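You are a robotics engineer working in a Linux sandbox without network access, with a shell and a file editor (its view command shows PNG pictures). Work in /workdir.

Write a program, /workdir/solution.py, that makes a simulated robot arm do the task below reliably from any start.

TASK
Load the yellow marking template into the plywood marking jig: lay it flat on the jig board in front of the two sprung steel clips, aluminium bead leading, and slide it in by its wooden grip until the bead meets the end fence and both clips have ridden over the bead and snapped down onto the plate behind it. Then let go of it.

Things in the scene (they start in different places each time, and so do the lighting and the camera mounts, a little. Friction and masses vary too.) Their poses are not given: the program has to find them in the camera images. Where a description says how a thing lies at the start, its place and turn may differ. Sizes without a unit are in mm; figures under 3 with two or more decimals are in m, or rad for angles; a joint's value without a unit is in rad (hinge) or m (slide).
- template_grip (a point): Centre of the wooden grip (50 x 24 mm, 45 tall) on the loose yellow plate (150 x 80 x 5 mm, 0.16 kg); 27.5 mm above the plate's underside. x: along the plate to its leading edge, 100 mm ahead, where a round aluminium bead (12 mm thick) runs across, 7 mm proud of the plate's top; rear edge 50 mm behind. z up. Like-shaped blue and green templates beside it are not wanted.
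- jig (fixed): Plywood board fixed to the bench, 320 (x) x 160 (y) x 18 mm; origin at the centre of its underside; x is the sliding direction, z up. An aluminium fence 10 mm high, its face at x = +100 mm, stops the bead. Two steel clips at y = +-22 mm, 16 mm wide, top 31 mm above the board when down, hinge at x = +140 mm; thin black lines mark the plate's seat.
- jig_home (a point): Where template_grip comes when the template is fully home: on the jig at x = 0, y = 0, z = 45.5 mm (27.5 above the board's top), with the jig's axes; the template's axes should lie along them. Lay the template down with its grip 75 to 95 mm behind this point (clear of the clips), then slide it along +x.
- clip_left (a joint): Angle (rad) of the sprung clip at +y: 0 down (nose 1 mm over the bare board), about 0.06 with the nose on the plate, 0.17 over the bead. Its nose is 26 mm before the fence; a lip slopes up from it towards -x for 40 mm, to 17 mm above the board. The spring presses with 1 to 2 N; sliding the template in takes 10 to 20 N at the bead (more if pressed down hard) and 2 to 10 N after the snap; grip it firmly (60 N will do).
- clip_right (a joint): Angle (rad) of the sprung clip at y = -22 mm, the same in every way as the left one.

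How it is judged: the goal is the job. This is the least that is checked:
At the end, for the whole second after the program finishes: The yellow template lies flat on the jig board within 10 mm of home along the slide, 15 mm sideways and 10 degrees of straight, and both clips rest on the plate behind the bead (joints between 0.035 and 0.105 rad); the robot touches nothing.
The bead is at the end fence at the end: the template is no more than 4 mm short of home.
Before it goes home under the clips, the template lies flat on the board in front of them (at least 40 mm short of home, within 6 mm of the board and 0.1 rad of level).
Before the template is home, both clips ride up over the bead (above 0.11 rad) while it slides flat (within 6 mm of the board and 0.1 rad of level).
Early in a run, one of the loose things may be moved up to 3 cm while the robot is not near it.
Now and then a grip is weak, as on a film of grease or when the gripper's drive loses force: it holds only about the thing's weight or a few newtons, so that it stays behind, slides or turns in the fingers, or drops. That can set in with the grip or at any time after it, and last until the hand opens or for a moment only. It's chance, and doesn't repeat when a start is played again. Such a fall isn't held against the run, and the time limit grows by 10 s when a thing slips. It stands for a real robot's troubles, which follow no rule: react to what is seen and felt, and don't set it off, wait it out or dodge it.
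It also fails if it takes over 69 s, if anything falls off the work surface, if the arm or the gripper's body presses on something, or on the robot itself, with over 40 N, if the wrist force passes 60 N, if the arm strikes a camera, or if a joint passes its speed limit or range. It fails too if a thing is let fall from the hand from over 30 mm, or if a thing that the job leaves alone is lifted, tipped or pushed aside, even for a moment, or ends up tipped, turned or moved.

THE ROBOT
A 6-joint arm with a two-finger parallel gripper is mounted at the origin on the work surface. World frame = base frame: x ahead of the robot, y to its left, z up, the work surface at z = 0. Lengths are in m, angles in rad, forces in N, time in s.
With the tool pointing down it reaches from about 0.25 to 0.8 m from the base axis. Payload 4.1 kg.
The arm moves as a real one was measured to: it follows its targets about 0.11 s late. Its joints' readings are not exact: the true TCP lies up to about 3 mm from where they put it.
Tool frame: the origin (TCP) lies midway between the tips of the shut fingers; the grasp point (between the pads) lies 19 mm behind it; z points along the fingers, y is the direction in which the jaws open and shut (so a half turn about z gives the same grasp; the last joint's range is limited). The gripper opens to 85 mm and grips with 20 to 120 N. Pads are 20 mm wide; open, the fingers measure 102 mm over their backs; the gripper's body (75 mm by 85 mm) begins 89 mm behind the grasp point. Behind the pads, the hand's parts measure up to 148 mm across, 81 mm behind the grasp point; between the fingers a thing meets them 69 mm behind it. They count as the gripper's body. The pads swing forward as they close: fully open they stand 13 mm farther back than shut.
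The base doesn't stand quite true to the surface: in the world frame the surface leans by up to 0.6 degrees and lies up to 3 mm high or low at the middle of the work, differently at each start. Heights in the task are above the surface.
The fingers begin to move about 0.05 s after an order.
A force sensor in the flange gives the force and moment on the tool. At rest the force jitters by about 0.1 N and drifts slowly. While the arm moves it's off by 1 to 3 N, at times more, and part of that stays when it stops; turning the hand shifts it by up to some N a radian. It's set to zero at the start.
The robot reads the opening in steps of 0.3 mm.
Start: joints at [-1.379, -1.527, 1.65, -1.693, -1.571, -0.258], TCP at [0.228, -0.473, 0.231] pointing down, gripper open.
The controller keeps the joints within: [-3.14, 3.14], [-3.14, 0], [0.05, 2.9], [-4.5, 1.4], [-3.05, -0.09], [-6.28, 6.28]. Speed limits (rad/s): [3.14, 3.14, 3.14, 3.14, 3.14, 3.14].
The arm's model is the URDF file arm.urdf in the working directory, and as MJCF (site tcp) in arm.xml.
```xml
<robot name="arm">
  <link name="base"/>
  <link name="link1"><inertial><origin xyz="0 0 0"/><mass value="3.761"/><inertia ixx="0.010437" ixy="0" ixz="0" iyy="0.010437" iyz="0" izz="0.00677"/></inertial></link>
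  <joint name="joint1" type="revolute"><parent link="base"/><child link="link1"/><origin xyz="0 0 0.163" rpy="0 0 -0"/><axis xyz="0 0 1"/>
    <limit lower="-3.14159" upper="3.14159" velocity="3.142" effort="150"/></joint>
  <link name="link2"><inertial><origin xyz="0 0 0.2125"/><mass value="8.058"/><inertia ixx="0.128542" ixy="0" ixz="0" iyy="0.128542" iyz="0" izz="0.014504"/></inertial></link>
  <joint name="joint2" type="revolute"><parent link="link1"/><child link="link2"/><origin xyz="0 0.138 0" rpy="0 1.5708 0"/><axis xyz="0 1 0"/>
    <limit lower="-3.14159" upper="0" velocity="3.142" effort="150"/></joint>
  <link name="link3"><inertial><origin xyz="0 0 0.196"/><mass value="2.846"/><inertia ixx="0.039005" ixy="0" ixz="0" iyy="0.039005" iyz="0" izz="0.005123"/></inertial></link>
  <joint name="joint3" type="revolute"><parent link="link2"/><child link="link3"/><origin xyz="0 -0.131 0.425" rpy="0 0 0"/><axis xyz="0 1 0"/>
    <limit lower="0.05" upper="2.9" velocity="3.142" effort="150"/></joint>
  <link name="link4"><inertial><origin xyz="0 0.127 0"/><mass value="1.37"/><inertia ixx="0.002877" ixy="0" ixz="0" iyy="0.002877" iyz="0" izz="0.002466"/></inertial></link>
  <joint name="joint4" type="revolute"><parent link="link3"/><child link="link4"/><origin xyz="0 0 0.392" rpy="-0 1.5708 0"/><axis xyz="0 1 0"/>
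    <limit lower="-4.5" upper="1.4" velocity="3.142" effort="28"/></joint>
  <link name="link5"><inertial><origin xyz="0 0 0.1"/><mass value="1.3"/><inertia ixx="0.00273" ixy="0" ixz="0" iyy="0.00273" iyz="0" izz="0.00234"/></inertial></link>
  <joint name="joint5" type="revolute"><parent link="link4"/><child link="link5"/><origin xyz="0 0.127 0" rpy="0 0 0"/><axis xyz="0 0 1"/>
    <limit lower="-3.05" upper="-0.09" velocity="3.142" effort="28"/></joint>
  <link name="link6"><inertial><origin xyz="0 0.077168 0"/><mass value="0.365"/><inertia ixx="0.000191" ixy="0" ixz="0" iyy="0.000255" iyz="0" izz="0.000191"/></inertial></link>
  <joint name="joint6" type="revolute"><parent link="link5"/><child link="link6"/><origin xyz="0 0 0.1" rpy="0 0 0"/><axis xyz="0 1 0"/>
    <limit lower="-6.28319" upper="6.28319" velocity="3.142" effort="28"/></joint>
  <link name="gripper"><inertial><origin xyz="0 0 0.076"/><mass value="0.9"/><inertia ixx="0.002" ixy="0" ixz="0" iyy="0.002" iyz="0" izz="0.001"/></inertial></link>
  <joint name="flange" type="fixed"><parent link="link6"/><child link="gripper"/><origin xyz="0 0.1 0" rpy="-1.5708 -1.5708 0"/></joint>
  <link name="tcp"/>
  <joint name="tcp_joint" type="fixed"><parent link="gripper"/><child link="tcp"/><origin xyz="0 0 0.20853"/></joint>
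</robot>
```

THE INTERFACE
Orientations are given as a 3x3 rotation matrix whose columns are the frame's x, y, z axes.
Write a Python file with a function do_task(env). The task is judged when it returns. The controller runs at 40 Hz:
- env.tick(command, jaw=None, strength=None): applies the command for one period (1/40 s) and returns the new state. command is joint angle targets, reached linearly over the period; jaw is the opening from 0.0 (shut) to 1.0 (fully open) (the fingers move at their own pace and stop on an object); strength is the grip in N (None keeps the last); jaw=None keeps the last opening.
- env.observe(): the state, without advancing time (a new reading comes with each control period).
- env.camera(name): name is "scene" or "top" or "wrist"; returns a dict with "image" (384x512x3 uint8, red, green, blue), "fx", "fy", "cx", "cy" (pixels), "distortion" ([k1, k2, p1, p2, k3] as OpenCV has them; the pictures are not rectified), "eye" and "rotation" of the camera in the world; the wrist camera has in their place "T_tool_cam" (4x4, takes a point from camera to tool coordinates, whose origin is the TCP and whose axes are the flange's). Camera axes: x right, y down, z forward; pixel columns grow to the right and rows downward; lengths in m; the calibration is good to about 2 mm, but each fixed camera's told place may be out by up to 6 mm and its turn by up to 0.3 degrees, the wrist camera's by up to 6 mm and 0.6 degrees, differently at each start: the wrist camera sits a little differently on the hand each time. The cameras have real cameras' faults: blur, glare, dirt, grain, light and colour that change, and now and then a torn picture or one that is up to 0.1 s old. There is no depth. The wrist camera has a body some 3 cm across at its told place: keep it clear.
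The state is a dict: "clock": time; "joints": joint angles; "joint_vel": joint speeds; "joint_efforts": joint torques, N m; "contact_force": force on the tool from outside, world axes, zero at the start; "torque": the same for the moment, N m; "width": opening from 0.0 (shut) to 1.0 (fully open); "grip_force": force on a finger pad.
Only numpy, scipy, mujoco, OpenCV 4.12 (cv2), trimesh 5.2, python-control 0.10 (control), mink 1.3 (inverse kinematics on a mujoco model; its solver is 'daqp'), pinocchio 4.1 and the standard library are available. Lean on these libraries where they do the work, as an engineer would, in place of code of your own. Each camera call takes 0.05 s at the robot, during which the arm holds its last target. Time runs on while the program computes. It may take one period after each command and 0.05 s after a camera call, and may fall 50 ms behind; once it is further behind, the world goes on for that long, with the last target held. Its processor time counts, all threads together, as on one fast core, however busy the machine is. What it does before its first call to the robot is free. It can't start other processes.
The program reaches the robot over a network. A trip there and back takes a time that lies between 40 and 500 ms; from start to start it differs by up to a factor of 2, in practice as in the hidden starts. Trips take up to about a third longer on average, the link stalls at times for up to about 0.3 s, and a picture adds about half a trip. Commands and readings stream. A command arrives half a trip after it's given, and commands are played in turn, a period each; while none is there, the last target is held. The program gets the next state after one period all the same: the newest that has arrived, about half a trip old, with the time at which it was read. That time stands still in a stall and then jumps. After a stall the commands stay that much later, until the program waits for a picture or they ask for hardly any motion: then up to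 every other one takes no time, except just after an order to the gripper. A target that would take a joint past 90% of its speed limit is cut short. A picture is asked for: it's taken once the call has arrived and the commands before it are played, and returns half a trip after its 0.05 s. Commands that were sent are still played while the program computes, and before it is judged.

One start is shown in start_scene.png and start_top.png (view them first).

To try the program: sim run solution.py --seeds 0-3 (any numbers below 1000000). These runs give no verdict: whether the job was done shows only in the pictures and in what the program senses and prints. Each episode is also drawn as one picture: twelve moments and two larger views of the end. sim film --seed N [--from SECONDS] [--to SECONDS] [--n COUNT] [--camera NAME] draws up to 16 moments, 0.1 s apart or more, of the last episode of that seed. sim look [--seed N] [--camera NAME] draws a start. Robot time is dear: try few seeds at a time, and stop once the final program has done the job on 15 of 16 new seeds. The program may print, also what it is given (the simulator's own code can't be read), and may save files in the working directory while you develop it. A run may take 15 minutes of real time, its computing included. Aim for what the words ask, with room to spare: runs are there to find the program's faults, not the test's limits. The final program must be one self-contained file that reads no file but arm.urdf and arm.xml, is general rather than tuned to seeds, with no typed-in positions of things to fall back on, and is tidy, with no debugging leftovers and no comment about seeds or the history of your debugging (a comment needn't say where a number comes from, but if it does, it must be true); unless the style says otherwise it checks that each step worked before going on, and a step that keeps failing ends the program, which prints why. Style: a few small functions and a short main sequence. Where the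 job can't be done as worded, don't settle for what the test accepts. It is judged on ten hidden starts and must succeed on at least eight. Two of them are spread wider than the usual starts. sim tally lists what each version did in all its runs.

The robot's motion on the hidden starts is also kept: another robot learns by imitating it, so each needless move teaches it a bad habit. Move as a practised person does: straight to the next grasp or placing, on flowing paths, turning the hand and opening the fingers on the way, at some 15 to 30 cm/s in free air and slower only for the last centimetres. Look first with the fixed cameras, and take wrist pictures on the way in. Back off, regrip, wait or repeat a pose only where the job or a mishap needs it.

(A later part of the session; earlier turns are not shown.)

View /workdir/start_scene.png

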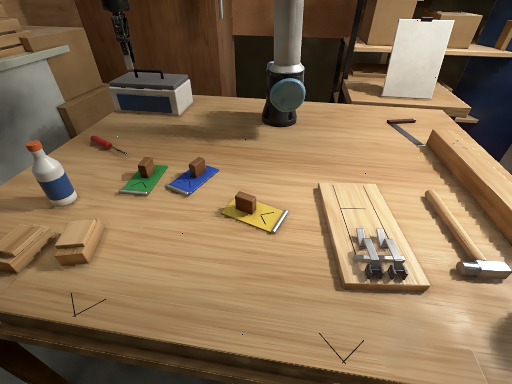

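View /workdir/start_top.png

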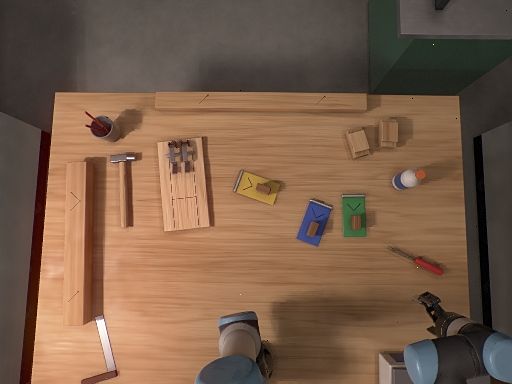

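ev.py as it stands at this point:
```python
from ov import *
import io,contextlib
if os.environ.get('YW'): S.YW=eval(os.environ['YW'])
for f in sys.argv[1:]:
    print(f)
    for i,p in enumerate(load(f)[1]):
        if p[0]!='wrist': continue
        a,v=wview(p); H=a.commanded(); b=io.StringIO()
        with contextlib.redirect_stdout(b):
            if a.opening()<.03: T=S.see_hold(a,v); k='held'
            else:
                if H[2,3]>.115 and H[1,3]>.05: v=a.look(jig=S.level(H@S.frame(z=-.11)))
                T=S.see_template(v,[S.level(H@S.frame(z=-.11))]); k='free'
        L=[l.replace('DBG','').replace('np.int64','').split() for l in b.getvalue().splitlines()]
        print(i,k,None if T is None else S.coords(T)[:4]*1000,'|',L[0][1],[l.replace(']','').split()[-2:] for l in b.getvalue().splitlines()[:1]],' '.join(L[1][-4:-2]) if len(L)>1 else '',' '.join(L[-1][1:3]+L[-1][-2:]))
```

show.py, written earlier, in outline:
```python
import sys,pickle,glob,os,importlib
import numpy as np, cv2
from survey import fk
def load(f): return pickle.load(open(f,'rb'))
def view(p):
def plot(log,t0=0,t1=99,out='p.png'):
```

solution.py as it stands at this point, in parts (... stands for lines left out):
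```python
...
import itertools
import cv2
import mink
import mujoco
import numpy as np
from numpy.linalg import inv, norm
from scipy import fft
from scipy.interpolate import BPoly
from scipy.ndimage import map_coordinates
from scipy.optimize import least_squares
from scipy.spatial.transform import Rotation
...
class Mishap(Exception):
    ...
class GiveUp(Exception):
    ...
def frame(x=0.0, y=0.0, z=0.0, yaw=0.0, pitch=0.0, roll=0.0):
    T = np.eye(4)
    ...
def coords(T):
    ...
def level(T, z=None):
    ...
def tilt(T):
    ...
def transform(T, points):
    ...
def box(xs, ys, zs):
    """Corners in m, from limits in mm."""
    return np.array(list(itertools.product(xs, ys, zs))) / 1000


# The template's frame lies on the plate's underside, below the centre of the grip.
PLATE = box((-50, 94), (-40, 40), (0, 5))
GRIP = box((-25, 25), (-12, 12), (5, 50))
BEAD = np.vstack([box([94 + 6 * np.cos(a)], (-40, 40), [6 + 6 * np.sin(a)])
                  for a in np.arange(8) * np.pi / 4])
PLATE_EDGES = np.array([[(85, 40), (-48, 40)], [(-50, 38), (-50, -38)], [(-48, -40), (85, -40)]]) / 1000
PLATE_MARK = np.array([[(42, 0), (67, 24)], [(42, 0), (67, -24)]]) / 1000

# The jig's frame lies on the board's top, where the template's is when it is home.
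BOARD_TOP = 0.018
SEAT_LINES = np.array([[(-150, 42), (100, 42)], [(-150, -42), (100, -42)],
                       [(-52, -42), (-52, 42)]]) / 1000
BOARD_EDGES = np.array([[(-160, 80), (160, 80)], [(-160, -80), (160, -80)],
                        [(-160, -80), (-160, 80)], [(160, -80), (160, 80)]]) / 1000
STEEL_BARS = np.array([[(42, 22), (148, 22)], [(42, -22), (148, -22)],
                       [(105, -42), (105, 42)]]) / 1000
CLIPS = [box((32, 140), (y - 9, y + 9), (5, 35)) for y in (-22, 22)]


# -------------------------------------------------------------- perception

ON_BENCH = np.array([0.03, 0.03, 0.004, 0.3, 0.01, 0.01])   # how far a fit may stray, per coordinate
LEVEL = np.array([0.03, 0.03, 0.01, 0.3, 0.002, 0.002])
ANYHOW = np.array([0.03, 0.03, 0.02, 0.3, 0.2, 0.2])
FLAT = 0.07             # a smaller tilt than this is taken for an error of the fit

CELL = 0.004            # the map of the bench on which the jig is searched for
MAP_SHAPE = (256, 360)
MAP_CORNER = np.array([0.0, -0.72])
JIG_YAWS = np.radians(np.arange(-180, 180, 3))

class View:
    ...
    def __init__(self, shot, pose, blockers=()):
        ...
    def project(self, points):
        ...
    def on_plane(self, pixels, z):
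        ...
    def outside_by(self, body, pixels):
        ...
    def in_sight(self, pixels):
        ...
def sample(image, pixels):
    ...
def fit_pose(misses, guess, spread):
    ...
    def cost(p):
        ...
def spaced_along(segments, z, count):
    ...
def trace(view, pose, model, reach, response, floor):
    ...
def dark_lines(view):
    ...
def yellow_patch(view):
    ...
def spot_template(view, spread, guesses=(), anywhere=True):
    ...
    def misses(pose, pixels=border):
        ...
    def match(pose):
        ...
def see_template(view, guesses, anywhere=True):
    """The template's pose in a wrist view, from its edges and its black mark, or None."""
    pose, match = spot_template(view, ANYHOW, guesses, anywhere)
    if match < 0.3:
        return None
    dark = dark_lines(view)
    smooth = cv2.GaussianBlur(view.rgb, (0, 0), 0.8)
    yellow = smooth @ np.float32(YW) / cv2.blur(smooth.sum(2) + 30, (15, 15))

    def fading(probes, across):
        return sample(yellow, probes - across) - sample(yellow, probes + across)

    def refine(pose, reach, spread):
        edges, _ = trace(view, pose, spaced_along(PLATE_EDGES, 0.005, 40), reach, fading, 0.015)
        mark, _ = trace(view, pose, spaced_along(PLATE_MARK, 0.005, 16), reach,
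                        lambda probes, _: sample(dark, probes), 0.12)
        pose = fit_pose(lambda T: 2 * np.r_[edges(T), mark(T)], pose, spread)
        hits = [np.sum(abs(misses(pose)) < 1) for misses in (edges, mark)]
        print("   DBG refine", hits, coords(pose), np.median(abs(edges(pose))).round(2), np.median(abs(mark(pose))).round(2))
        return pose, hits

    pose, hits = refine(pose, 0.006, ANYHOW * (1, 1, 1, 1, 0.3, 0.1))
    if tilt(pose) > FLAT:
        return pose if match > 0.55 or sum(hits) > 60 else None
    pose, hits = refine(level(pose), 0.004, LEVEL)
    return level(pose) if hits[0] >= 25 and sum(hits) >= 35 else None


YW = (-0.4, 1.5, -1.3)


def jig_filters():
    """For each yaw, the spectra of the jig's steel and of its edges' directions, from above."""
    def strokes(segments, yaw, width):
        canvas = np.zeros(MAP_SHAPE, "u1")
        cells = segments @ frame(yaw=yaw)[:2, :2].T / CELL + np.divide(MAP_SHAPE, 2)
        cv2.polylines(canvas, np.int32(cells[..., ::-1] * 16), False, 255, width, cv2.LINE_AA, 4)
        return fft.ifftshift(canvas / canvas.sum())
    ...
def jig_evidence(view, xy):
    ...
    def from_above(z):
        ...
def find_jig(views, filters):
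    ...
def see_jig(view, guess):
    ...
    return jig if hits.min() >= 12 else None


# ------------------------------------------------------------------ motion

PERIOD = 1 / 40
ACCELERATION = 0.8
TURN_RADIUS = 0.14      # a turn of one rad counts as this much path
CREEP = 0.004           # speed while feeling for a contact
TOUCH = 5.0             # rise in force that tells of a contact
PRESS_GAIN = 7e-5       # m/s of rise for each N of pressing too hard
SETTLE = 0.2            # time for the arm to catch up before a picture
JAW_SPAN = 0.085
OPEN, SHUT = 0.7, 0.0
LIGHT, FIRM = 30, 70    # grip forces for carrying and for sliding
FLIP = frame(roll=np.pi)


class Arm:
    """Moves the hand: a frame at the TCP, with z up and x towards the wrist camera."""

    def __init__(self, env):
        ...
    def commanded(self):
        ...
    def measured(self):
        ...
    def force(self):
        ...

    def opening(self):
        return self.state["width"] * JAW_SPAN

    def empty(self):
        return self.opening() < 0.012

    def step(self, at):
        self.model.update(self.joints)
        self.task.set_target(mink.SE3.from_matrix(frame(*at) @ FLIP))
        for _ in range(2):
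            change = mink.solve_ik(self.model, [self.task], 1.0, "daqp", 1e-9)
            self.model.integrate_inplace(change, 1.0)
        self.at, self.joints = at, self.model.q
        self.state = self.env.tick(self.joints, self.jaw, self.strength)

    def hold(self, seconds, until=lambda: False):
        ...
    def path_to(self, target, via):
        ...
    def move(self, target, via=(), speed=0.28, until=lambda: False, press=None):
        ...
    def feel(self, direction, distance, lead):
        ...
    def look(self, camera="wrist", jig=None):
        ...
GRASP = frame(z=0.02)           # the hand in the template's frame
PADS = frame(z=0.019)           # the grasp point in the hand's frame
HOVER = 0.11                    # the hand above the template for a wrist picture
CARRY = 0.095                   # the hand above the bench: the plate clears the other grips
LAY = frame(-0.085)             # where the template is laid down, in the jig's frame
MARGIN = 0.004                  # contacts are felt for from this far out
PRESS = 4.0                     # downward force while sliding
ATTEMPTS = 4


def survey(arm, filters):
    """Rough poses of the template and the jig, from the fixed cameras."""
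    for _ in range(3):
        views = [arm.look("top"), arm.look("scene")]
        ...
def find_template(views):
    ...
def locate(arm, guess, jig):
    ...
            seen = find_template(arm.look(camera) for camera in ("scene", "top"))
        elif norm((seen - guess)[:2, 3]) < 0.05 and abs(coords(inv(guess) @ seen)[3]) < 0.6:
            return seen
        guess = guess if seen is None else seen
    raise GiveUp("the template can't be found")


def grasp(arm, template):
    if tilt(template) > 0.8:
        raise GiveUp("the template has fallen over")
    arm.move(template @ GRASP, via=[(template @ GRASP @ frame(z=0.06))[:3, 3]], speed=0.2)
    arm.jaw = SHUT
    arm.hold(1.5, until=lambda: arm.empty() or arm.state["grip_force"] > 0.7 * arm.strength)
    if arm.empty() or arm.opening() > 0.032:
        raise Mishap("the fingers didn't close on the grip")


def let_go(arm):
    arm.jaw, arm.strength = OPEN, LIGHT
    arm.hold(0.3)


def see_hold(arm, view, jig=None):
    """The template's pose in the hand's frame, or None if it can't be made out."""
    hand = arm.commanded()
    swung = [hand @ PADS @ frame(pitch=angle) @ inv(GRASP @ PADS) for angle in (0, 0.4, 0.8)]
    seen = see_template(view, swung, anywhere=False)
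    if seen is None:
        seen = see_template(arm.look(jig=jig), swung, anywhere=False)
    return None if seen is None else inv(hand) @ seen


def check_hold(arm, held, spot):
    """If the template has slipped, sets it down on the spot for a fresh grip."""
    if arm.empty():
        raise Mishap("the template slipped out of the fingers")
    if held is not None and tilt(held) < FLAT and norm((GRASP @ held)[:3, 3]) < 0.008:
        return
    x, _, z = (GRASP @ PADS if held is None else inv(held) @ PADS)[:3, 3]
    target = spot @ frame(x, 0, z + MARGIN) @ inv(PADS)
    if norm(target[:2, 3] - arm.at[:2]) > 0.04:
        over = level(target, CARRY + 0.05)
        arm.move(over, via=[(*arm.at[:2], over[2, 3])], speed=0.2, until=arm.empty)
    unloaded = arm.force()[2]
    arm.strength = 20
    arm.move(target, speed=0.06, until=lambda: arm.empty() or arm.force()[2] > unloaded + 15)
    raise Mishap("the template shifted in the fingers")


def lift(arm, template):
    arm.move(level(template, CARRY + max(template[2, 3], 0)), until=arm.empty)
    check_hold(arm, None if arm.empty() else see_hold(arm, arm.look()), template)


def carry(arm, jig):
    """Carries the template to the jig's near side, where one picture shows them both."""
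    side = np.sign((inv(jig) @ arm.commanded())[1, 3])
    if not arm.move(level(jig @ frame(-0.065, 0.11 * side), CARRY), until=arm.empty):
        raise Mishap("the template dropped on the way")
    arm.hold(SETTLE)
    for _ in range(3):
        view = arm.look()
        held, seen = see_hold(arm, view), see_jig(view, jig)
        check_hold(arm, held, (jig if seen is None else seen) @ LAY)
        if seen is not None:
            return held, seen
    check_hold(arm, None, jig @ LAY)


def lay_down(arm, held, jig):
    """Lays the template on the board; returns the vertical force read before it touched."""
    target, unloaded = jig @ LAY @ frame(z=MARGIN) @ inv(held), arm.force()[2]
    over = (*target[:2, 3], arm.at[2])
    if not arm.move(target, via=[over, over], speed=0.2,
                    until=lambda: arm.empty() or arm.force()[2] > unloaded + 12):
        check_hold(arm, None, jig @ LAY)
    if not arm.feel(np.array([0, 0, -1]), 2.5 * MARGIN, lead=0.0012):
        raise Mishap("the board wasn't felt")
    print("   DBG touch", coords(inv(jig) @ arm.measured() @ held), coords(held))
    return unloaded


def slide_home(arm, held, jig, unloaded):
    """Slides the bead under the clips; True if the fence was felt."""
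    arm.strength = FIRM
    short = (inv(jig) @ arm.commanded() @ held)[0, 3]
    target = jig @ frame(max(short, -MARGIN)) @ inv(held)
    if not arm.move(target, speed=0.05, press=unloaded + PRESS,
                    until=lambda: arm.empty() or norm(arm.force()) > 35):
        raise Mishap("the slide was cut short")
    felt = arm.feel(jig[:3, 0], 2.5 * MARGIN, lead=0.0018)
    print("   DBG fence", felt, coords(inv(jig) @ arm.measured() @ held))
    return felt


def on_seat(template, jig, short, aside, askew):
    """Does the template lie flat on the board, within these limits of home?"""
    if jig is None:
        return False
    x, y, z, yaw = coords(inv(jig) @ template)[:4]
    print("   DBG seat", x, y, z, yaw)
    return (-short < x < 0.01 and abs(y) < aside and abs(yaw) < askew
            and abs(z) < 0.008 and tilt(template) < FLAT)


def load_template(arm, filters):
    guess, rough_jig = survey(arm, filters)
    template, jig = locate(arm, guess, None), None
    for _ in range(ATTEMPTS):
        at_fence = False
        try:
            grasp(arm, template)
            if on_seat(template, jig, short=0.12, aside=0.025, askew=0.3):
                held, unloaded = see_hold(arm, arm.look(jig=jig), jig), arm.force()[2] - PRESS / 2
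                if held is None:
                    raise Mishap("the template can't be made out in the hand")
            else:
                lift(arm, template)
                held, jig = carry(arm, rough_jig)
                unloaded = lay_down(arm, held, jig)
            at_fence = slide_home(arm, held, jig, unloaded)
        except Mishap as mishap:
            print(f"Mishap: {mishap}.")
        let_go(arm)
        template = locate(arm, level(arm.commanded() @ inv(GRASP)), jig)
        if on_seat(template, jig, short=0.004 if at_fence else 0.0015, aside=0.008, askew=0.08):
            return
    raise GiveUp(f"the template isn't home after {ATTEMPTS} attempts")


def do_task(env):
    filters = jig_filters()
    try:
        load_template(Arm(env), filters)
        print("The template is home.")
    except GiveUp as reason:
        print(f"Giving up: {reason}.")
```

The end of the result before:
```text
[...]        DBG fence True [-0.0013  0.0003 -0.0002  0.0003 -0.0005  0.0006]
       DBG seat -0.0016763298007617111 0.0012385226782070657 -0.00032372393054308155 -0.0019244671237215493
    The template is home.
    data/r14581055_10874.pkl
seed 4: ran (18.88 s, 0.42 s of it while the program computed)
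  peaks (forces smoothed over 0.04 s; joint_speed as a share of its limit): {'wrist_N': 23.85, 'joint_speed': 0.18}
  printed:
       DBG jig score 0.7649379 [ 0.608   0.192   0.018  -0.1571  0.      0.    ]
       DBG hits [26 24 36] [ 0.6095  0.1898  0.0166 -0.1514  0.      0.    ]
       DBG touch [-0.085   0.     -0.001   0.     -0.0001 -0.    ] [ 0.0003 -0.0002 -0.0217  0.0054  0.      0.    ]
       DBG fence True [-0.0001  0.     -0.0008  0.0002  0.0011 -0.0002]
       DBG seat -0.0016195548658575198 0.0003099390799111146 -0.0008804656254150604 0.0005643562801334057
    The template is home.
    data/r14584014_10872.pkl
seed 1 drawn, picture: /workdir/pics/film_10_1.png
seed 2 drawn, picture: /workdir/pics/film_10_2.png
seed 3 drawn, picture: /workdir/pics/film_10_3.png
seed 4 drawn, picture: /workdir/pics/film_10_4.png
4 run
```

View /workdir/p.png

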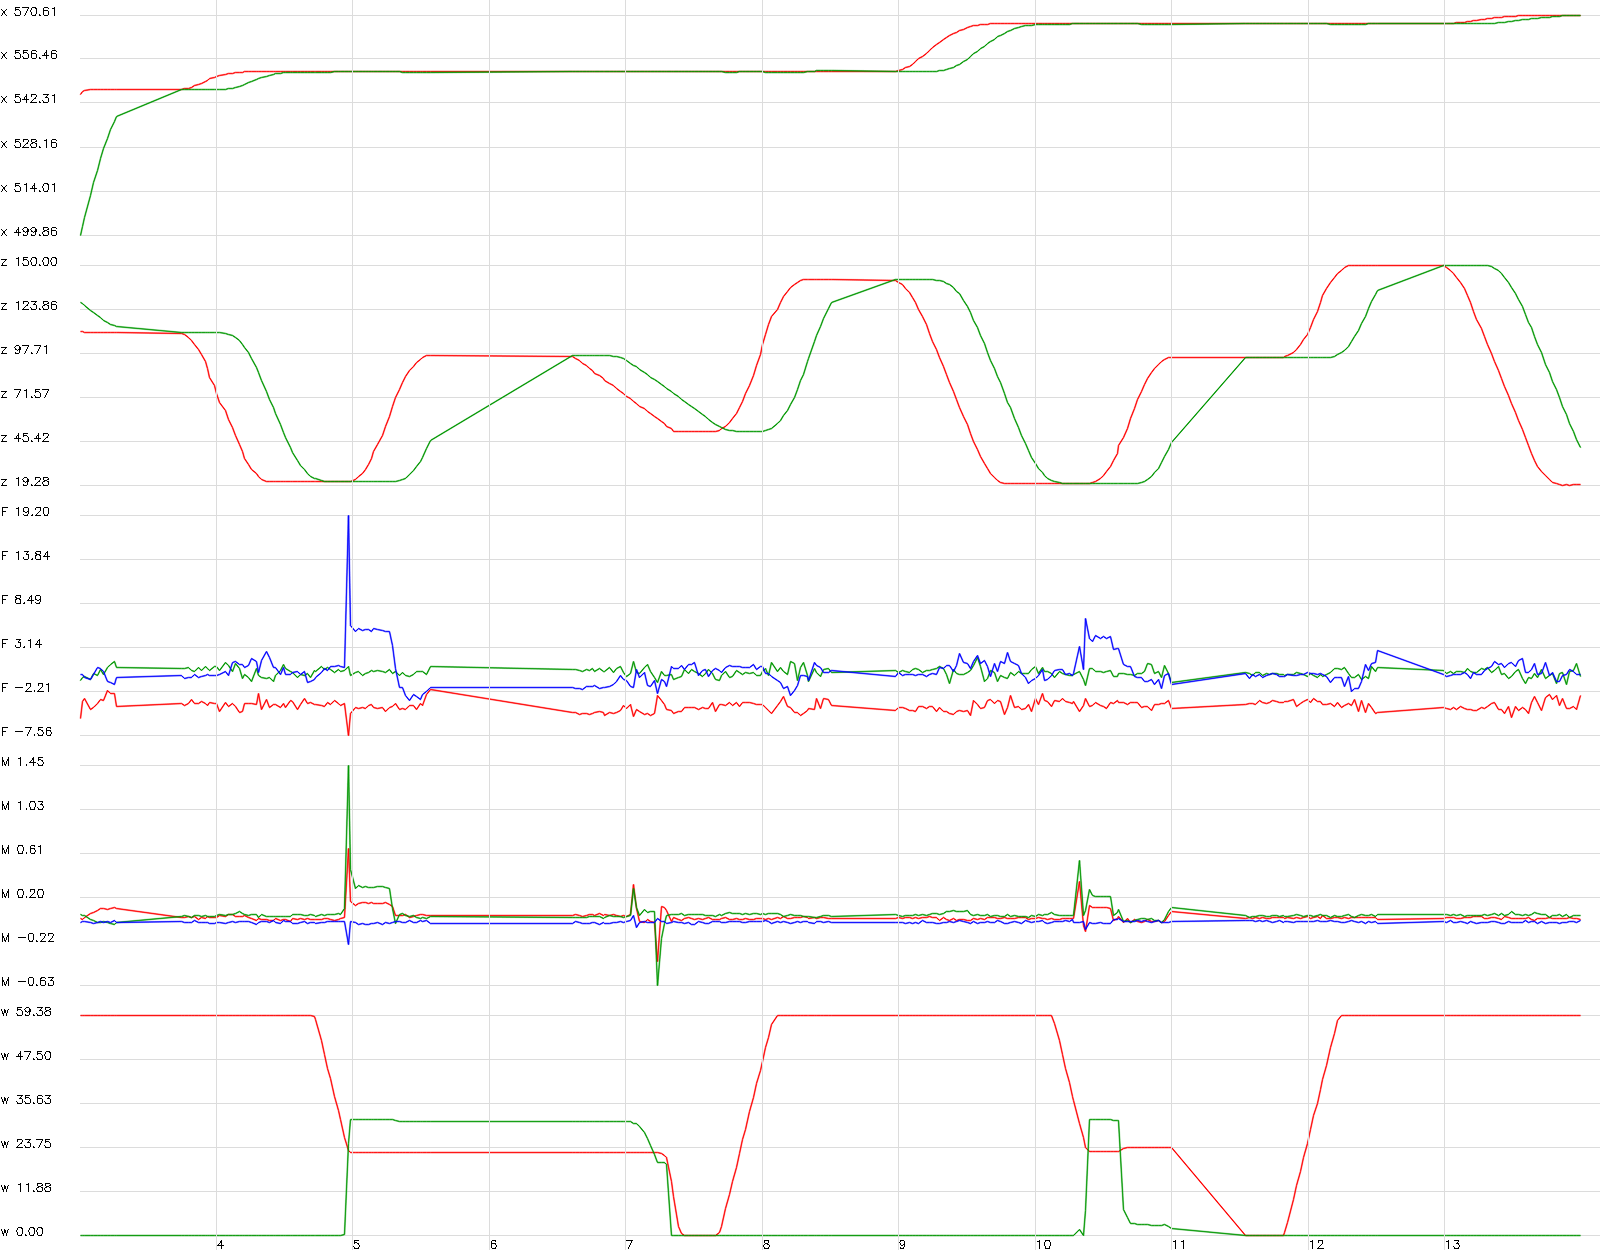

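```bash
cd /workdir; python3 ev.py data/r14587120_10873.pkl; python3 show.py data/r14587120_10873.pkl 3 25 >/dev/null; cat > fin.py <<'E'
from show import *
ims=[]
for f in sys.argv[1:]:
    p=load(f)[1][-1]; ims.append(cv2.resize(p[1]['image'][60:260,180:340,::-1],None,fx=3,fy=3,interpolation=cv2.INTER_CUBIC))
while len(ims)%4: ims.append(ims[0]*0)
cv2.imwrite('m2.png',np.vstack([np.hstack(ims[i:i+4]) for i in range(0,len(ims),4)]))
E
python3 fin.py data/r1458*
```

View /workdir/m2.png

View /workdir/p.png

View /workdir/m.png

```text
data/r14587120_10873.pkl
2 free [ 478.0454 -308.794    -2.5605 1051.5646] | 1.0 [['-0.0085', '0.0011']] -0.0095 0.0097] [(113), (32)] 0.13 0.12
3 held [ -3.9465  -1.3297 -26.8156  -0.2111] | 0.99 [['0.1048', '0.0137']] 0.0388 0.0114] [(39), (32)] 0.68 0.23
4 held [ -4.3024  -1.4168 -24.034   -3.0099] | 0.99 [['0.0771', '0.0012']] -0.011 ] [(58), (32)] 0.2 0.17
5 free [ 442.4961  276.5417   16.7678 -150.6505] | 0.82 [['0.0221', '-0.0403']] -0.023 ] [(93), (17)] 0.06 0.08
6 held [  0.9913  -0.8985 -18.6735   2.4206] | 0.97 [['-0.0081', '0.0271']] 0.0179 0.0132] [(60), (32)] 0.26 0.28
7 held [  1.1309  -0.719  -17.8359   0.3544] | 0.99 [['-0.0238', '0.0075']] 0.0178 0.0067] [(51), (32)] 0.22 0.21
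8 free [ 527.1414  265.0276   16.1041 -155.254 ] | 0.87 [['0.0127', '0.0034']] 0.0272 0.0041] [(108), (16)] 0.13 0.43
```

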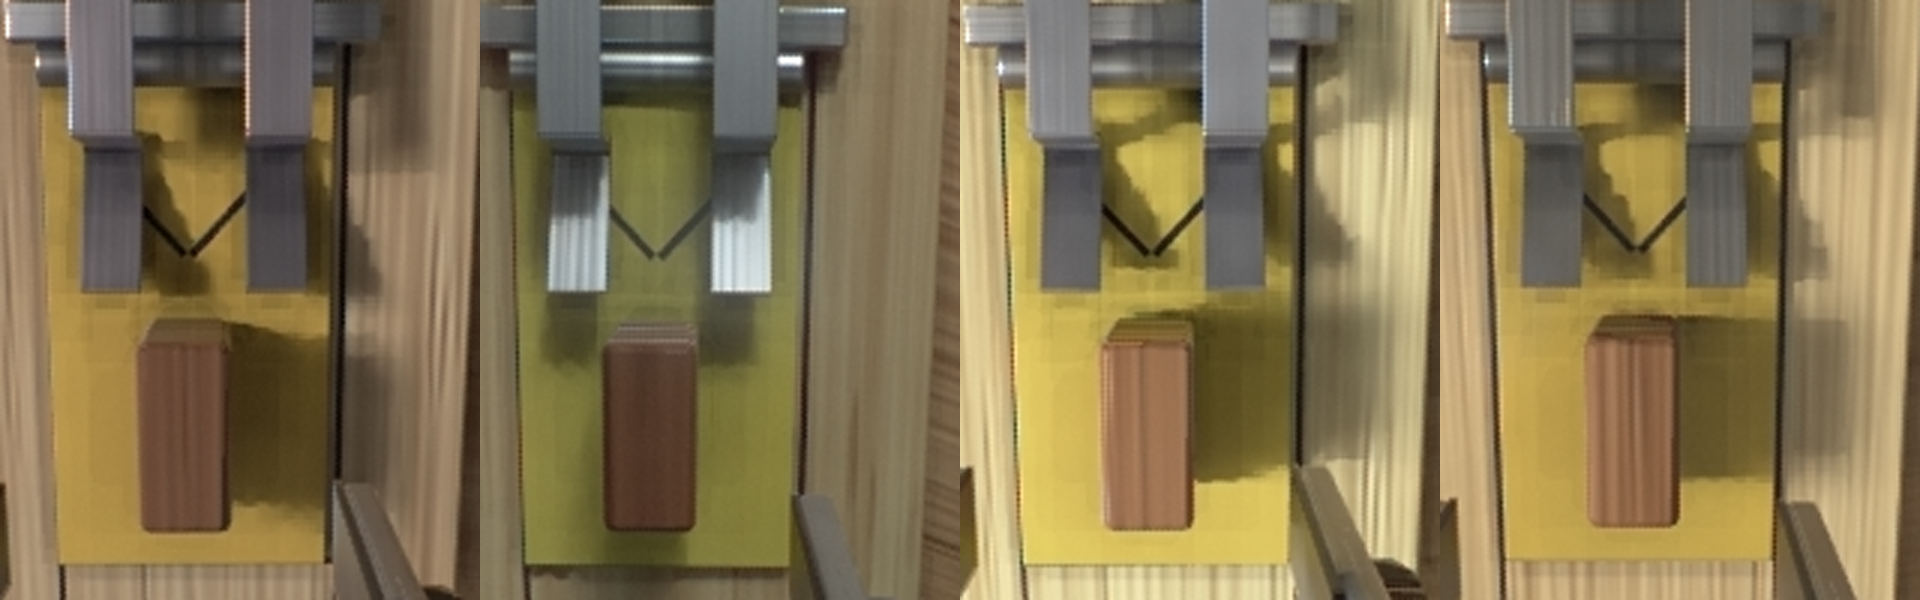

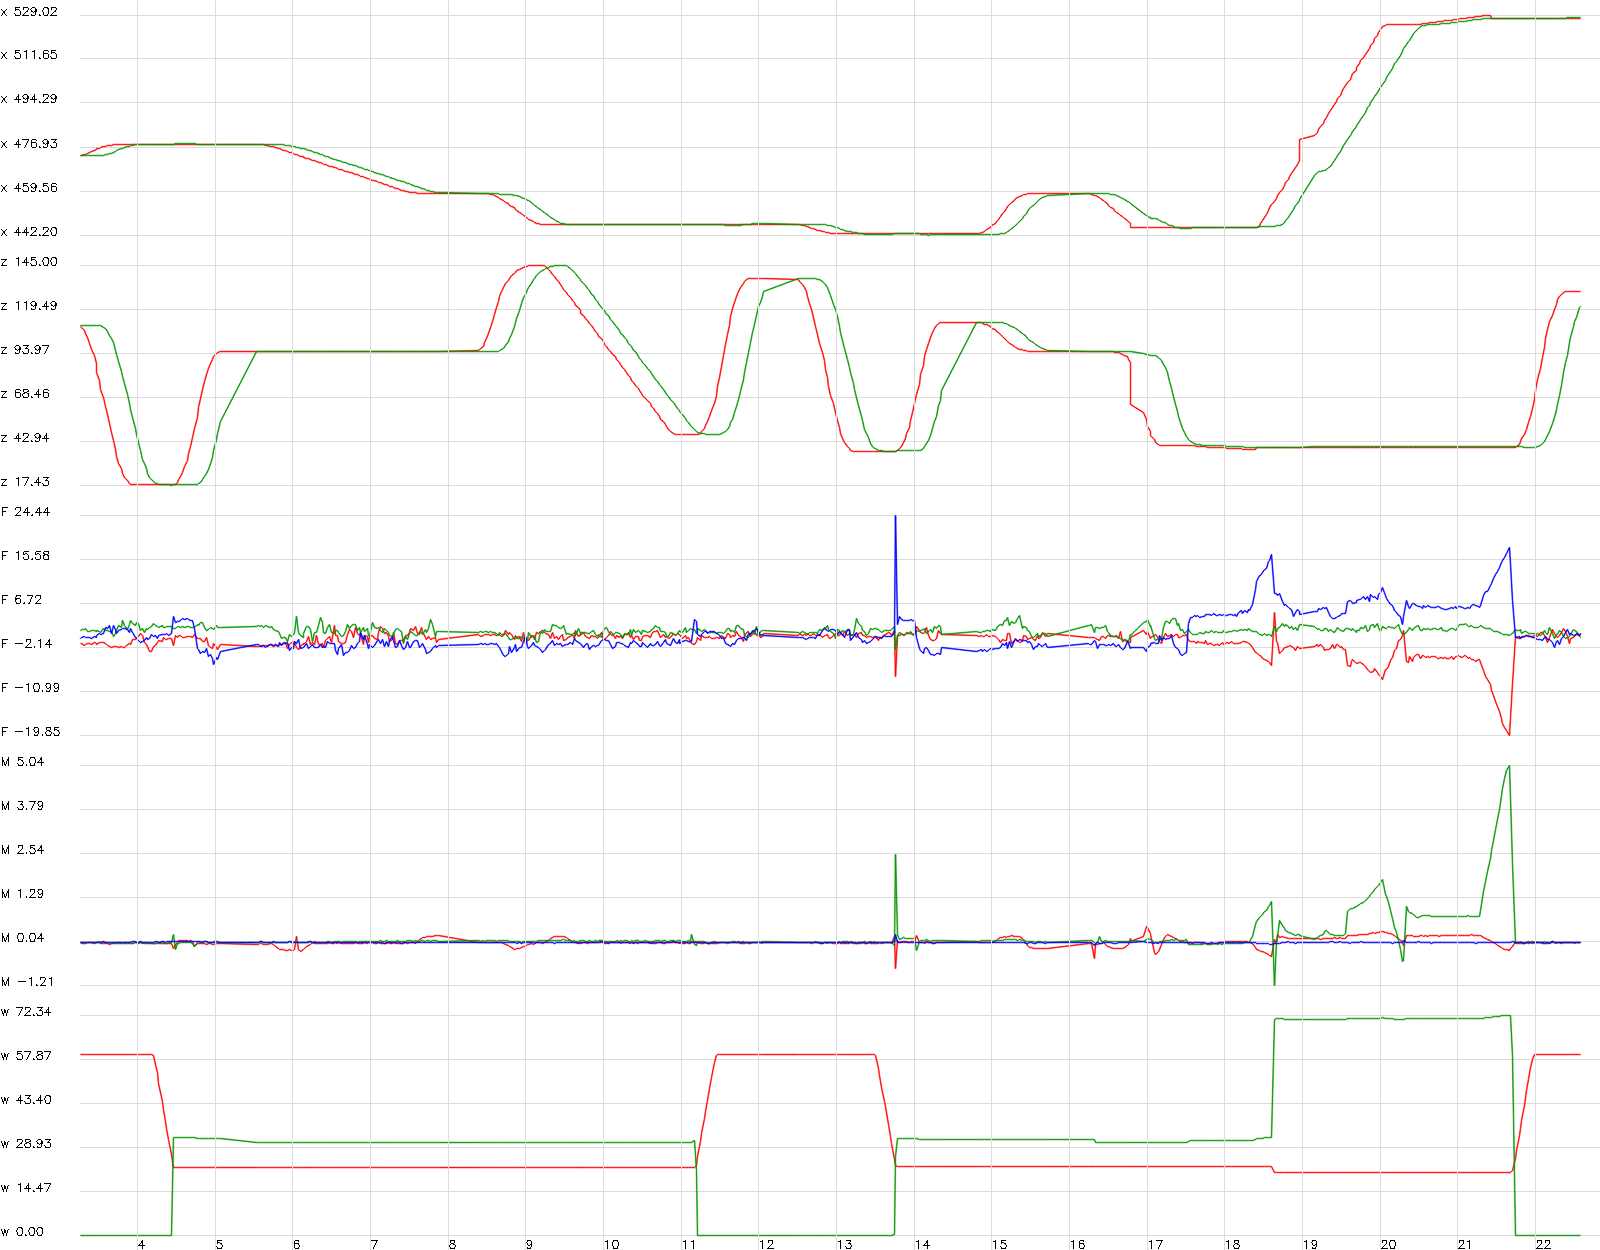

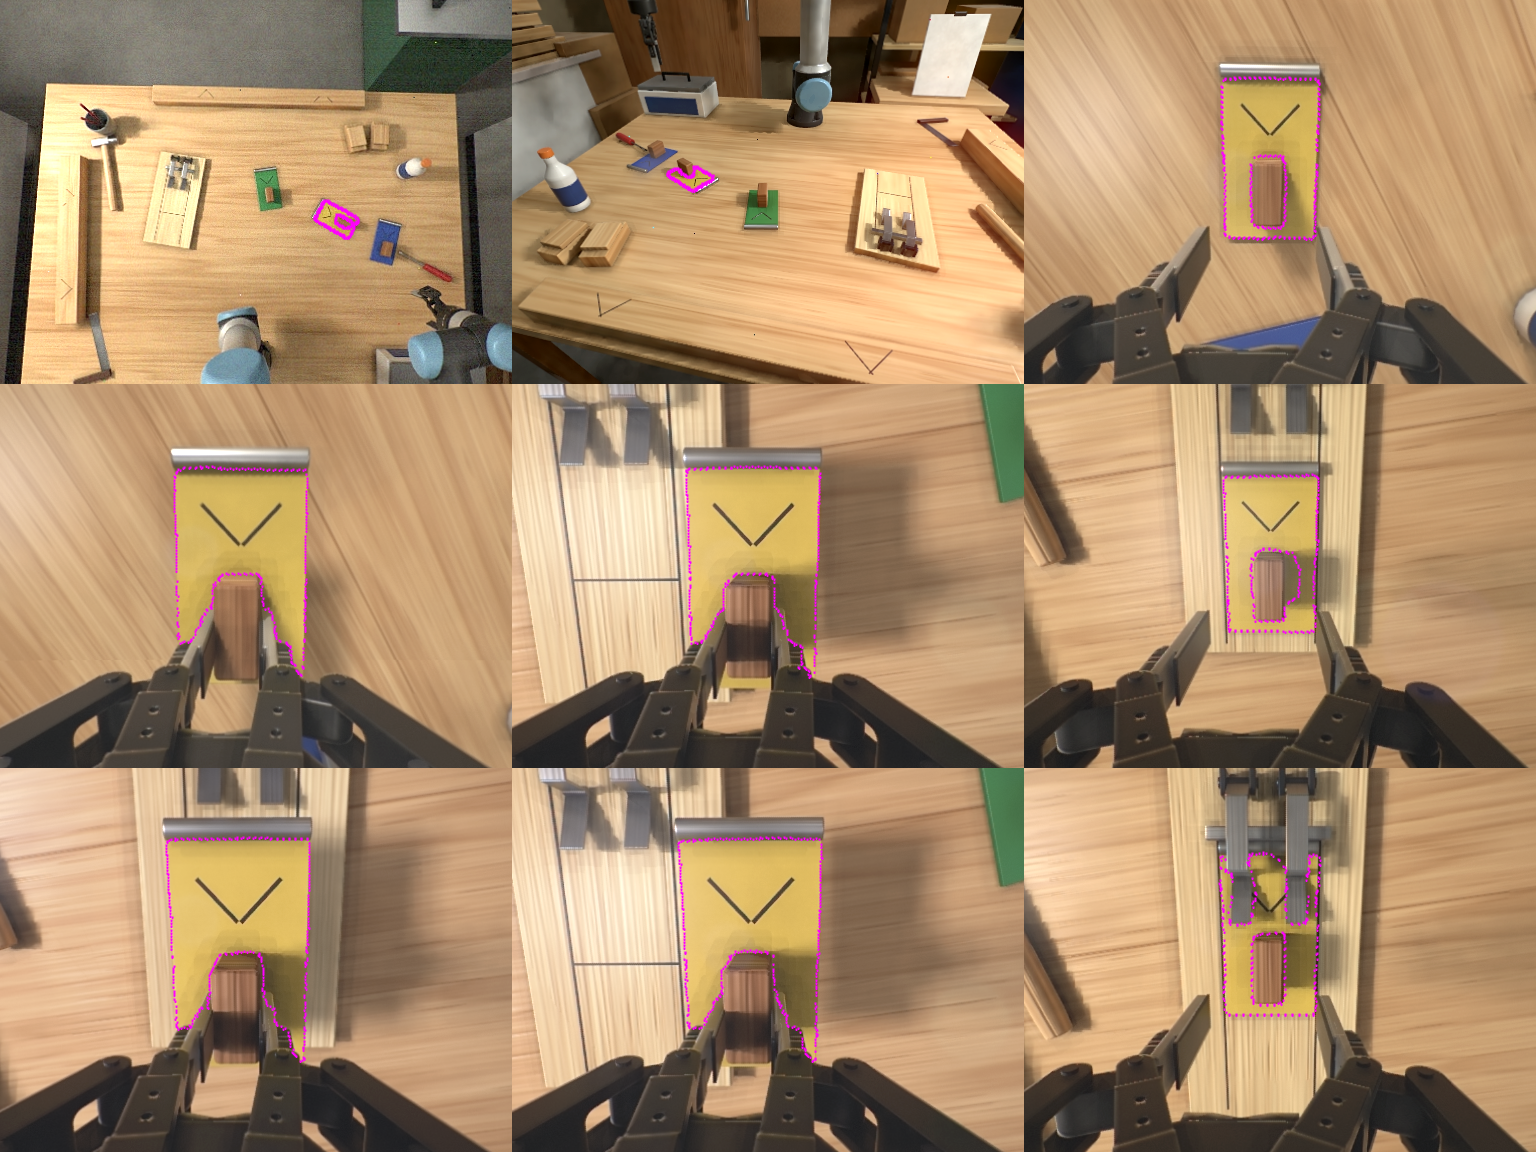

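```bash
cd /workdir; python3 - <<'E'
s=open('solution.py').read()
s=s.replace("[(-52, -42), (-52, 42)]","[(-50, -42), (-50, 42)]")
s=s.replace('''YW = (-0.4, 1.5, -1.3)


''','').replace("np.float32(YW)","YELLOW_OVER_WOOD")
s=s.replace('''FLAT = 0.07 ''','''YELLOW_OVER_WOOD = np.float32([-0.4, 1.5, -1.3])    # a mix of r, g, b that is near zero on wood
FLAT = 0.07 ''')
s=s.replace("ANYHOW * (1, 1, 1, 1, 0.3, 0.1)","ANYHOW * (1, 1, 1, 1, 1, 0.1)")
s=s.replace("TURN_RADIUS = 0.14","TURN_RADIUS = 0.12").replace("LIGHT, FIRM = 30, 70","LIGHT, FIRM = 25, 70").replace("ATTEMPTS = 4","ATTEMPTS = 6")
s=s.replace('''    def step(self, at):''','''    def gripping(self):
        return not self.empty() and self.state["grip_force"] > LIGHT / 2

    def step(self, at):''')
a=s.index('def grasp(arm'); b=s.index('def do_task')
s=s[:a]+'''def grasp(arm, template):
    if tilt(template) > 0.8:
        raise GiveUp("the template has fallen over")
    arm.move(template @ GRASP, via=[(template @ GRASP @ frame(z=0.06))[:3, 3]], speed=0.2)
    arm.jaw = SHUT
    arm.hold(1.5, until=lambda: arm.empty() or arm.gripping() and arm.opening() < 0.028)
    if not arm.gripping() or arm.opening() > 0.028:
        raise Mishap("the fingers didn't take hold of the grip")


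def let_go(arm):
    arm.jaw, arm.strength = OPEN, LIGHT
    arm.hold(0.25)


def see_hold(arm, view, jig=None):
    """The template's pose in the hand's frame, or None if it can't be made out."""
    if arm.empty():
        raise Mishap("the template slipped out of the fingers")
    hand = arm.commanded()
    swung = [hand @ PADS @ frame(pitch=angle) @ inv(GRASP @ PADS) for angle in (0, 0.4, 0.8)]
    seen = see_template(view, swung, anywhere=False)
    if seen is None:
        seen = see_template(arm.look(jig=jig), swung, anywhere=False)
    print("   DBG held", None if seen is None else coords(inv(hand) @ seen))
    return None if seen is None else inv(hand) @ seen


def check_hold(arm, held, spot):
    """If the template has slipped, sets it down on the spot for a fresh grip."""
    if (held is not None and arm.gripping() and tilt(held) < FLAT
            and norm((GRASP @ held)[[0, 2], 3]) < 0.007):
        return
    x, _, z = (GRASP @ PADS if held is None else inv(held) @ PADS)[:3, 3]
    target = spot @ frame(x, 0, z + MARGIN) @ inv(PADS)
    if norm(target[:2, 3] - arm.at[:2]) > 0.04:
        hanging = 0.085 if held is None else -transform(held, PLATE)[:, 2].min()
        height = max(hanging + 0.06, CARRY)
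        arm.move(level(target, height), via=[(*arm.at[:2], height)], speed=0.2, until=arm.empty)
    unloaded = arm.force()[2]
    arm.move(target, speed=0.08, until=lambda: arm.empty() or arm.force()[2] > unloaded + BUMP)
    raise Mishap("the template slipped in the fingers")


def lift(arm, template):
    arm.move(level(template, CARRY + max(template[2, 3], 0)), until=arm.empty)
    check_hold(arm, see_hold(arm, arm.look()), template)


def carry(arm, rough_jig):
    """Carries the template to the jig's near side, where one picture shows them both."""
    side = np.copysign(0.11, (inv(rough_jig) @ arm.commanded())[1, 3])
    if not arm.move(level(rough_jig @ frame(-0.065, side), CARRY), until=arm.empty):
        raise Mishap("the template dropped on the way")
    arm.hold(SETTLE)
    for _ in range(3):
        view = arm.look()
        jig = see_jig(view, rough_jig)
        if jig is not None:
            break
    return see_hold(arm, view), jig


def lay_down(arm, held, jig):
    """Lays the template on the board; True if that was felt at the expected height."""
    target, unloaded = jig @ LAY @ frame(z=MARGIN) @ inv(held), arm.force()[2]
    over = (*target[:2, 3], arm.at[2])
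    if not arm.move(target, via=[over, over], speed=0.2,
                    until=lambda: arm.empty() or arm.force()[2] > unloaded + BUMP):
        raise Mishap("the template slipped on the way down")
    if not arm.feel(np.array([0, 0, -1]), 3 * MARGIN, lead=0.0012):
        raise Mishap("the board wasn't felt")
    print("   DBG touch", coords(inv(jig) @ arm.measured() @ held))
    return abs((inv(jig) @ arm.measured() @ held)[2, 3]) < 0.0025


def slide_home(arm, held, jig, unloaded):
    """Slides the bead under the clips; True if the fence was felt."""
    if held is None or tilt(held) > FLAT:
        raise Mishap("the template doesn't lie flat in the hand")
    arm.strength = FIRM
    reached = (inv(jig) @ arm.commanded() @ held)[0, 3]
    target = jig @ frame(max(reached, -MARGIN)) @ inv(held)
    if not arm.move(target, speed=0.05, press=unloaded + PRESS,
                    until=lambda: not arm.gripping() or norm(arm.force()) > 40):
        raise Mishap("the template jammed" if arm.gripping() else "the grip gave way in the slide")
    felt = arm.feel(jig[:3, 0], 2.5 * MARGIN, lead=0.0018)
    print("   DBG fence", felt, coords(inv(jig) @ arm.measured() @ held))
    return felt


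def on_seat(template, jig, short, aside, askew):
    """Does the template lie flat on the board, within these limits of home?"""
    if jig is None:
        return False
    x, y, z, yaw = coords(inv(jig) @ template)[:4]
    print("   DBG seat", np.array([x, y, z, yaw]))
    return (-short < x < 0.01 and abs(y) < aside and abs(yaw) < askew
            and abs(z) < 0.008 and tilt(template) < FLAT)


def load_template(arm, filters):
    guess, rough_jig = survey(arm, filters)
    template, jig = locate(arm, guess, None), None
    for _ in range(ATTEMPTS):
        hold_known, at_fence, unloaded = False, False, arm.force()[2]
        try:
            grasp(arm, template)
            if not on_seat(template, jig, short=0.12, aside=0.025, askew=0.3):
                lift(arm, template)
                held, jig = carry(arm, rough_jig)
                if jig is None:
                    set_down(arm, held, rough_jig @ LAY, "the jig's lines can't be made out")
                check_hold(arm, held, jig @ LAY)
                unloaded = arm.force()[2]
                hold_known = lay_down(arm, held, jig)
            if not hold_known:
                held = see_hold(arm, arm.look(jig=jig), jig)
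            at_fence = slide_home(arm, held, jig, unloaded)
        except Mishap as mishap:
            print(f"Mishap: {mishap}.")
        let_go(arm)
        template = locate(arm, level(arm.commanded() @ inv(GRASP)), jig)
        if on_seat(template, jig, short=0.004 if at_fence else 0.002, aside=0.008, askew=0.08):
            return
    raise GiveUp(f"the template isn't home after {ATTEMPTS} attempts")


'''+s[b:]
s=s.replace('''def check_hold(arm, held, spot):
    """If the template has slipped, sets it down on the spot for a fresh grip."""
    if (held is not None and arm.gripping() and tilt(held) < FLAT
            and norm((GRASP @ held)[[0, 2], 3]) < 0.007):
        return
''','''def set_down(arm, held, spot):
    """Lowers the template onto the spot; if it hangs nose down, it swings flat as it lands."""
''').replace('''    raise Mishap("the template slipped in the fingers")
''','''

def check_hold(arm, held, spot):
    """If the template has slipped, sets it down on the spot for a fresh grip."""
    if (held is None or not arm.gripping() or tilt(held) > FLAT
            or norm((GRASP @ held)[[0, 2], 3]) > 0.007):
        set_down(arm, held, spot)
        raise Mishap("the template slipped in the fingers")
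''').replace('''                    set_down(arm, held, rough_jig @ LAY, "the jig's lines can't be made out")
''','''                    set_down(arm, held, rough_jig @ LAY)
                    raise Mishap("the jig's lines can't be made out")
''').replace('''ATTEMPTS = 6''','''BUMP = 12.0                     # upward force that stops a descent
ATTEMPTS = 6''')
open('solution.py','w').write(s)
E
python3 ev.py data/r1458* | cut -c1-130;  cat solution.py rec.py > dev.py; sim run dev.py --seeds 5-10 | grep -v 'DBG match\|DBG refine\|drawn'
```

```text
data/r14581055_10874.pkl
2 free [  574.228   -266.7686     0.7773 -3014.533 ] | 0.95 [['0.023', '0.0119']] 0.0072 0.0084] [(120), (32)] 0.09 0.15
3 held [  0.0528  -0.0087 -21.2531   2.1155] | 0.88 [['0.0974', '0.0219']] 0.0228 0.0163] [ 0.0001 -0. ]
4 held [  0.0894  -0.2148 -20.0358   1.7344] | 0.91 [['-0.0104', '0.002']] 0.0199 0.0019] [ 0.0001 -0. ]
5 free [476.4912 301.6137  19.2231 145.6436] | 0.92 [['0.0216', '0.0055']] -0.0126 0.0052] [(110), (16)] 0.08 0.34
data/r14582393_10869.pkl
2 free [  552.6757  -105.286      1.6656 -2265.7707] | 0.95 [['-0.0265', '-0.0081']] -0.0061 -0.0047] [(111), (32)] 0.1 0.09
3 held [  0.3279   4.0339 -19.905  -15.3146] | 0.87 [['0.0088', '0.0075']] 0.0161 0.0055] [ 0.0003 -0. ]
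4 held [  0.2688   3.8751 -20.0672 -12.7817] | 0.87 [['-0.0265', '0.0005']] 0.0171 -0.0058] [ 0.0003 -0. ]
5 free [587.8522 165.3255  19.7598 368.0425] | 0.75 [['0.0554', '0.0172']] 0.0074 0.0157] [(116), (16)] 0.13 0.09
data/r14584014_10872.pkl
2 free [ 529.5083  -69.0438   -0.5271 -144.841 ] | 0.95 [['0.0184', '-0.0084']] -0.0006 -0.0078] [(111), (32)] 0.08 0.16
3 held [  0.3564   0.0054 -21.5974   3.5587] | 0.89 [['-0.0319', '0.0085']] 0.0246 0.0012] [ 0.0004 -0. ]
4 held [  0.3481  -0.1594 -21.7394   5.4016] | 0.88 [['-0.0303', '0.0113']] 0.0246 0.0017] [ 0.0003 -0. ]
5 free [ 607.8971  190.304    15.7102 -150.8139] | 0.93 [['0.0373', '-0.0043']] 0.0186 -0.0072] [(110), (17)] 0.09 0.31
data/r14587120_10873.pkl
2 free [ 478.0454 -308.794    -2.5605 1051.5645] | 1.0 [['-0.0085', '0.0011']] -0.0095 0.0097] [(113), (32)] 0.13 0.12
3 held [ -3.947   -1.3322 -26.8119  -0.1551] | 0.99 [['0.1048', '0.0137']] 0.0376 0.0114] [-0.0039 -0.0013 0. ]
4 held [ -4.3014  -1.414  -24.0407  -3.0469] | 0.99 [['0.0771', '0.0012']] -0.011 ] [-0.0043 -0.0014 -0.011 ]
5 free [ 442.4959  276.5412   16.768  -150.6452] | 0.82 [['0.0221', '-0.0403']] -0.023 ] [(93), (17)] 0.06 0.08
6 held [  0.9915  -0.8986 -18.6726   2.422 ] | 0.97 [['-0.0081', '0.0271']] 0.0182 0.0132] [ 0.001 -0. ]
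7 held [  1.1309  -0.7189 -17.8359   0.3518] | 0.99 [['-0.0238', '0.0075']] 0.0185 0.0067] [ 0.0011 0. ]
8 free [ 527.1357  265.0288   16.0889 -155.2979] | 0.87 [['0.0127', '0.0034']] 0.0282 0.0041] [(108), (16)] 0.13 0.43
seed 5: ran (10.06 s, 0.48 s of it while the program computed)
  peaks (forces smoothed over 0.04 s; joint_speed as a share of its limit): {'wrist_N': 1.02, 'joint_speed': 0.33}
  printed:
    numpy/_core/fromnumeric.py:3860: RuntimeWarning: Mean of empty slice.
      return _methods._mean(a, axis=axis, dtype=dtype,
    numpy/_core/_methods.py:144: RuntimeWarning: invalid value encountered in scalar divide
      ret = ret.dtype.type(ret / rcount)
       DBG jig score 0.90133846 [0.612 0.184 0.018 0.    0.    0.   ]
    Giving up: the template can't be found.
    data/r14696750_14492.pkl
seed 6: ran (17.82 s, 0.42 s of it while the program computed)
  peaks (forces smoothed over 0.04 s; joint_speed as a share of its limit): {'wrist_N': 20.5, 'joint_speed': 0.57}
  printed:
       DBG jig score 0.8051631 [0.52   0.208  0.018  0.0524 0.     0.    ]
       DBG held [-0.0002 -0.0013 -0.0199  0.0069  0.      0.    ]
       DBG hits [26 23 36] [0.5166 0.2078 0.027  0.0202 0.     0.    ]
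       DBG held [-0.0002 -0.0014 -0.0193  0.0057  0.      0.    ]
       DBG touch [-0.0849  0.      0.001   0.     -0.0003  0.    ]
       DBG fence True [ 0.002   0.      0.0006  0.0001  0.0018 -0.0001]
       DBG seat [-0.0003  0.0004 -0.0007  0.0006]
    The template is home.
    data/r14702572_14491.pkl
seed 7: ran (19.93 s, 0.42 s of it while the program computed)
  peaks (forces smoothed over 0.04 s; joint_speed as a share of its limit): {'wrist_N': 32.16, 'joint_speed': 0.5}
  printed:
       DBG jig score 0.8234222 [ 0.536   0.232   0.018  -0.0524  0.      0.    ]
       DBG held [ 0.      0.0016 -0.0194 -0.0001  0.      0.    ]
       DBG hits [26 24 36] [ 0.5365  0.2327  0.0235 -0.0633  0.      0.    ]
       DBG held [ 0.      0.0013 -0.0193 -0.0003  0.      0.    ]
       DBG touch [-0.0849 -0.      0.0005 -0.     -0.0003  0.    ]
       DBG fence True [0.0024 0.0003 0.0012 0.0004 0.0008 0.0005]
       DBG seat [0.0005 0.0006 0.     0.0033]
    The template is home.
    data/r14702400_14493.pkl
seed 8: ran (16.93 s, 0.45 s of it while the program computed)
  peaks (forces smoothed over 0.04 s; joint_speed as a share of its limit): {'wrist_N': 22.89, 'joint_speed': 0.2}
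  printed:
       DBG jig score 0.763457 [0.572  0.296  0.018  0.2618 0.     0.    ]
       DBG held [ 0.0008  0.0017 -0.0203 -0.0129  0.      0.    ]
       DBG hits [25 24 36] [0.562  0.2976 0.0179 0.2614 0.     0.    ]
       DBG held [-0.0004  0.0019 -0.0235 -0.0086  0.      0.    ]
       DBG touch [-0.0848  0.      0.0022  0.     -0.0005  0.0001]
       DBG fence True [ 0.      0.0001  0.0022  0.0001  0.0008 -0.    ]
       DBG seat [-0.0007 -0.0002  0.0022  0.0018]
    The template is home.
    data/r14701192_14494.pkl
seed 9: ran (21.07 s, 0.62 s of it while the program computed)
  peaks (forces smoothed over 0.04 s; joint_speed as a share of its limit): {'wrist_N': 19.03, 'joint_speed': 0.67}
  printed:
       DBG jig score 0.8396498 [0.556  0.168  0.018  0.2618 0.     0.    ]
       DBG held [ 0.0002 -0.0032 -0.0201  0.0158 -0.016   0.0859]
    Mishap: the template slipped in the fingers.
       DBG held [ 0.0001 -0.0028 -0.0195  0.0121  0.      0.    ]
       DBG hits [25 24 36] [0.5512 0.1643 0.019  0.2642 0.     0.    ]
       DBG held [-0.0001 -0.0031 -0.0195  0.0167  0.      0.    ]
       DBG touch [-0.0849 -0.      0.0008 -0.     -0.0002 -0.0001]
       DBG fence True [0.0008 0.     0.0006 0.0001 0.0013 0.0001]
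       DBG seat [-0.0001  0.0007 -0.0016 -0.0111]
    The template is home.
    data/r14712808_16087.pkl
seed 10: ran (21.67 s, 0.61 s of it while the program computed)
  peaks (forces smoothed over 0.04 s; joint_speed as a share of its limit): {'wrist_N': 25.04, 'joint_speed': 0.41}
  printed:
       DBG jig score 0.8854572 [ 0.596   0.26    0.018  -0.1047  0.      0.    ]
       DBG held [-0.0017  0.0043 -0.0193 -0.0168  0.      0.    ]
       DBG hits [25 24 36] [ 0.5903  0.2617  0.0191 -0.1131  0.      0.    ]
       DBG held [-0.0017  0.0041 -0.0201 -0.0175  0.      0.    ]
       DBG touch [-0.0848  0.0001  0.0002  0.     -0.0005  0.0002]
    Mishap: the template jammed.
       DBG seat [-0.0736  0.0003 -0.0001 -0.013 ]
       DBG seat [-0.0736  0.0003 -0.0001 -0.013 ]
       DBG held [ 0.0011  0.0038 -0.0197 -0.0158  0.      0.    ]
       DBG fence True [0.0017 0.0002 0.0005 0.0003 0.001  0.0001]
       DBG seat [ 0.0003  0.0009 -0.0006  0.0021]
    The template is home.
    data/r14717570_16348.pkl
6 run
```

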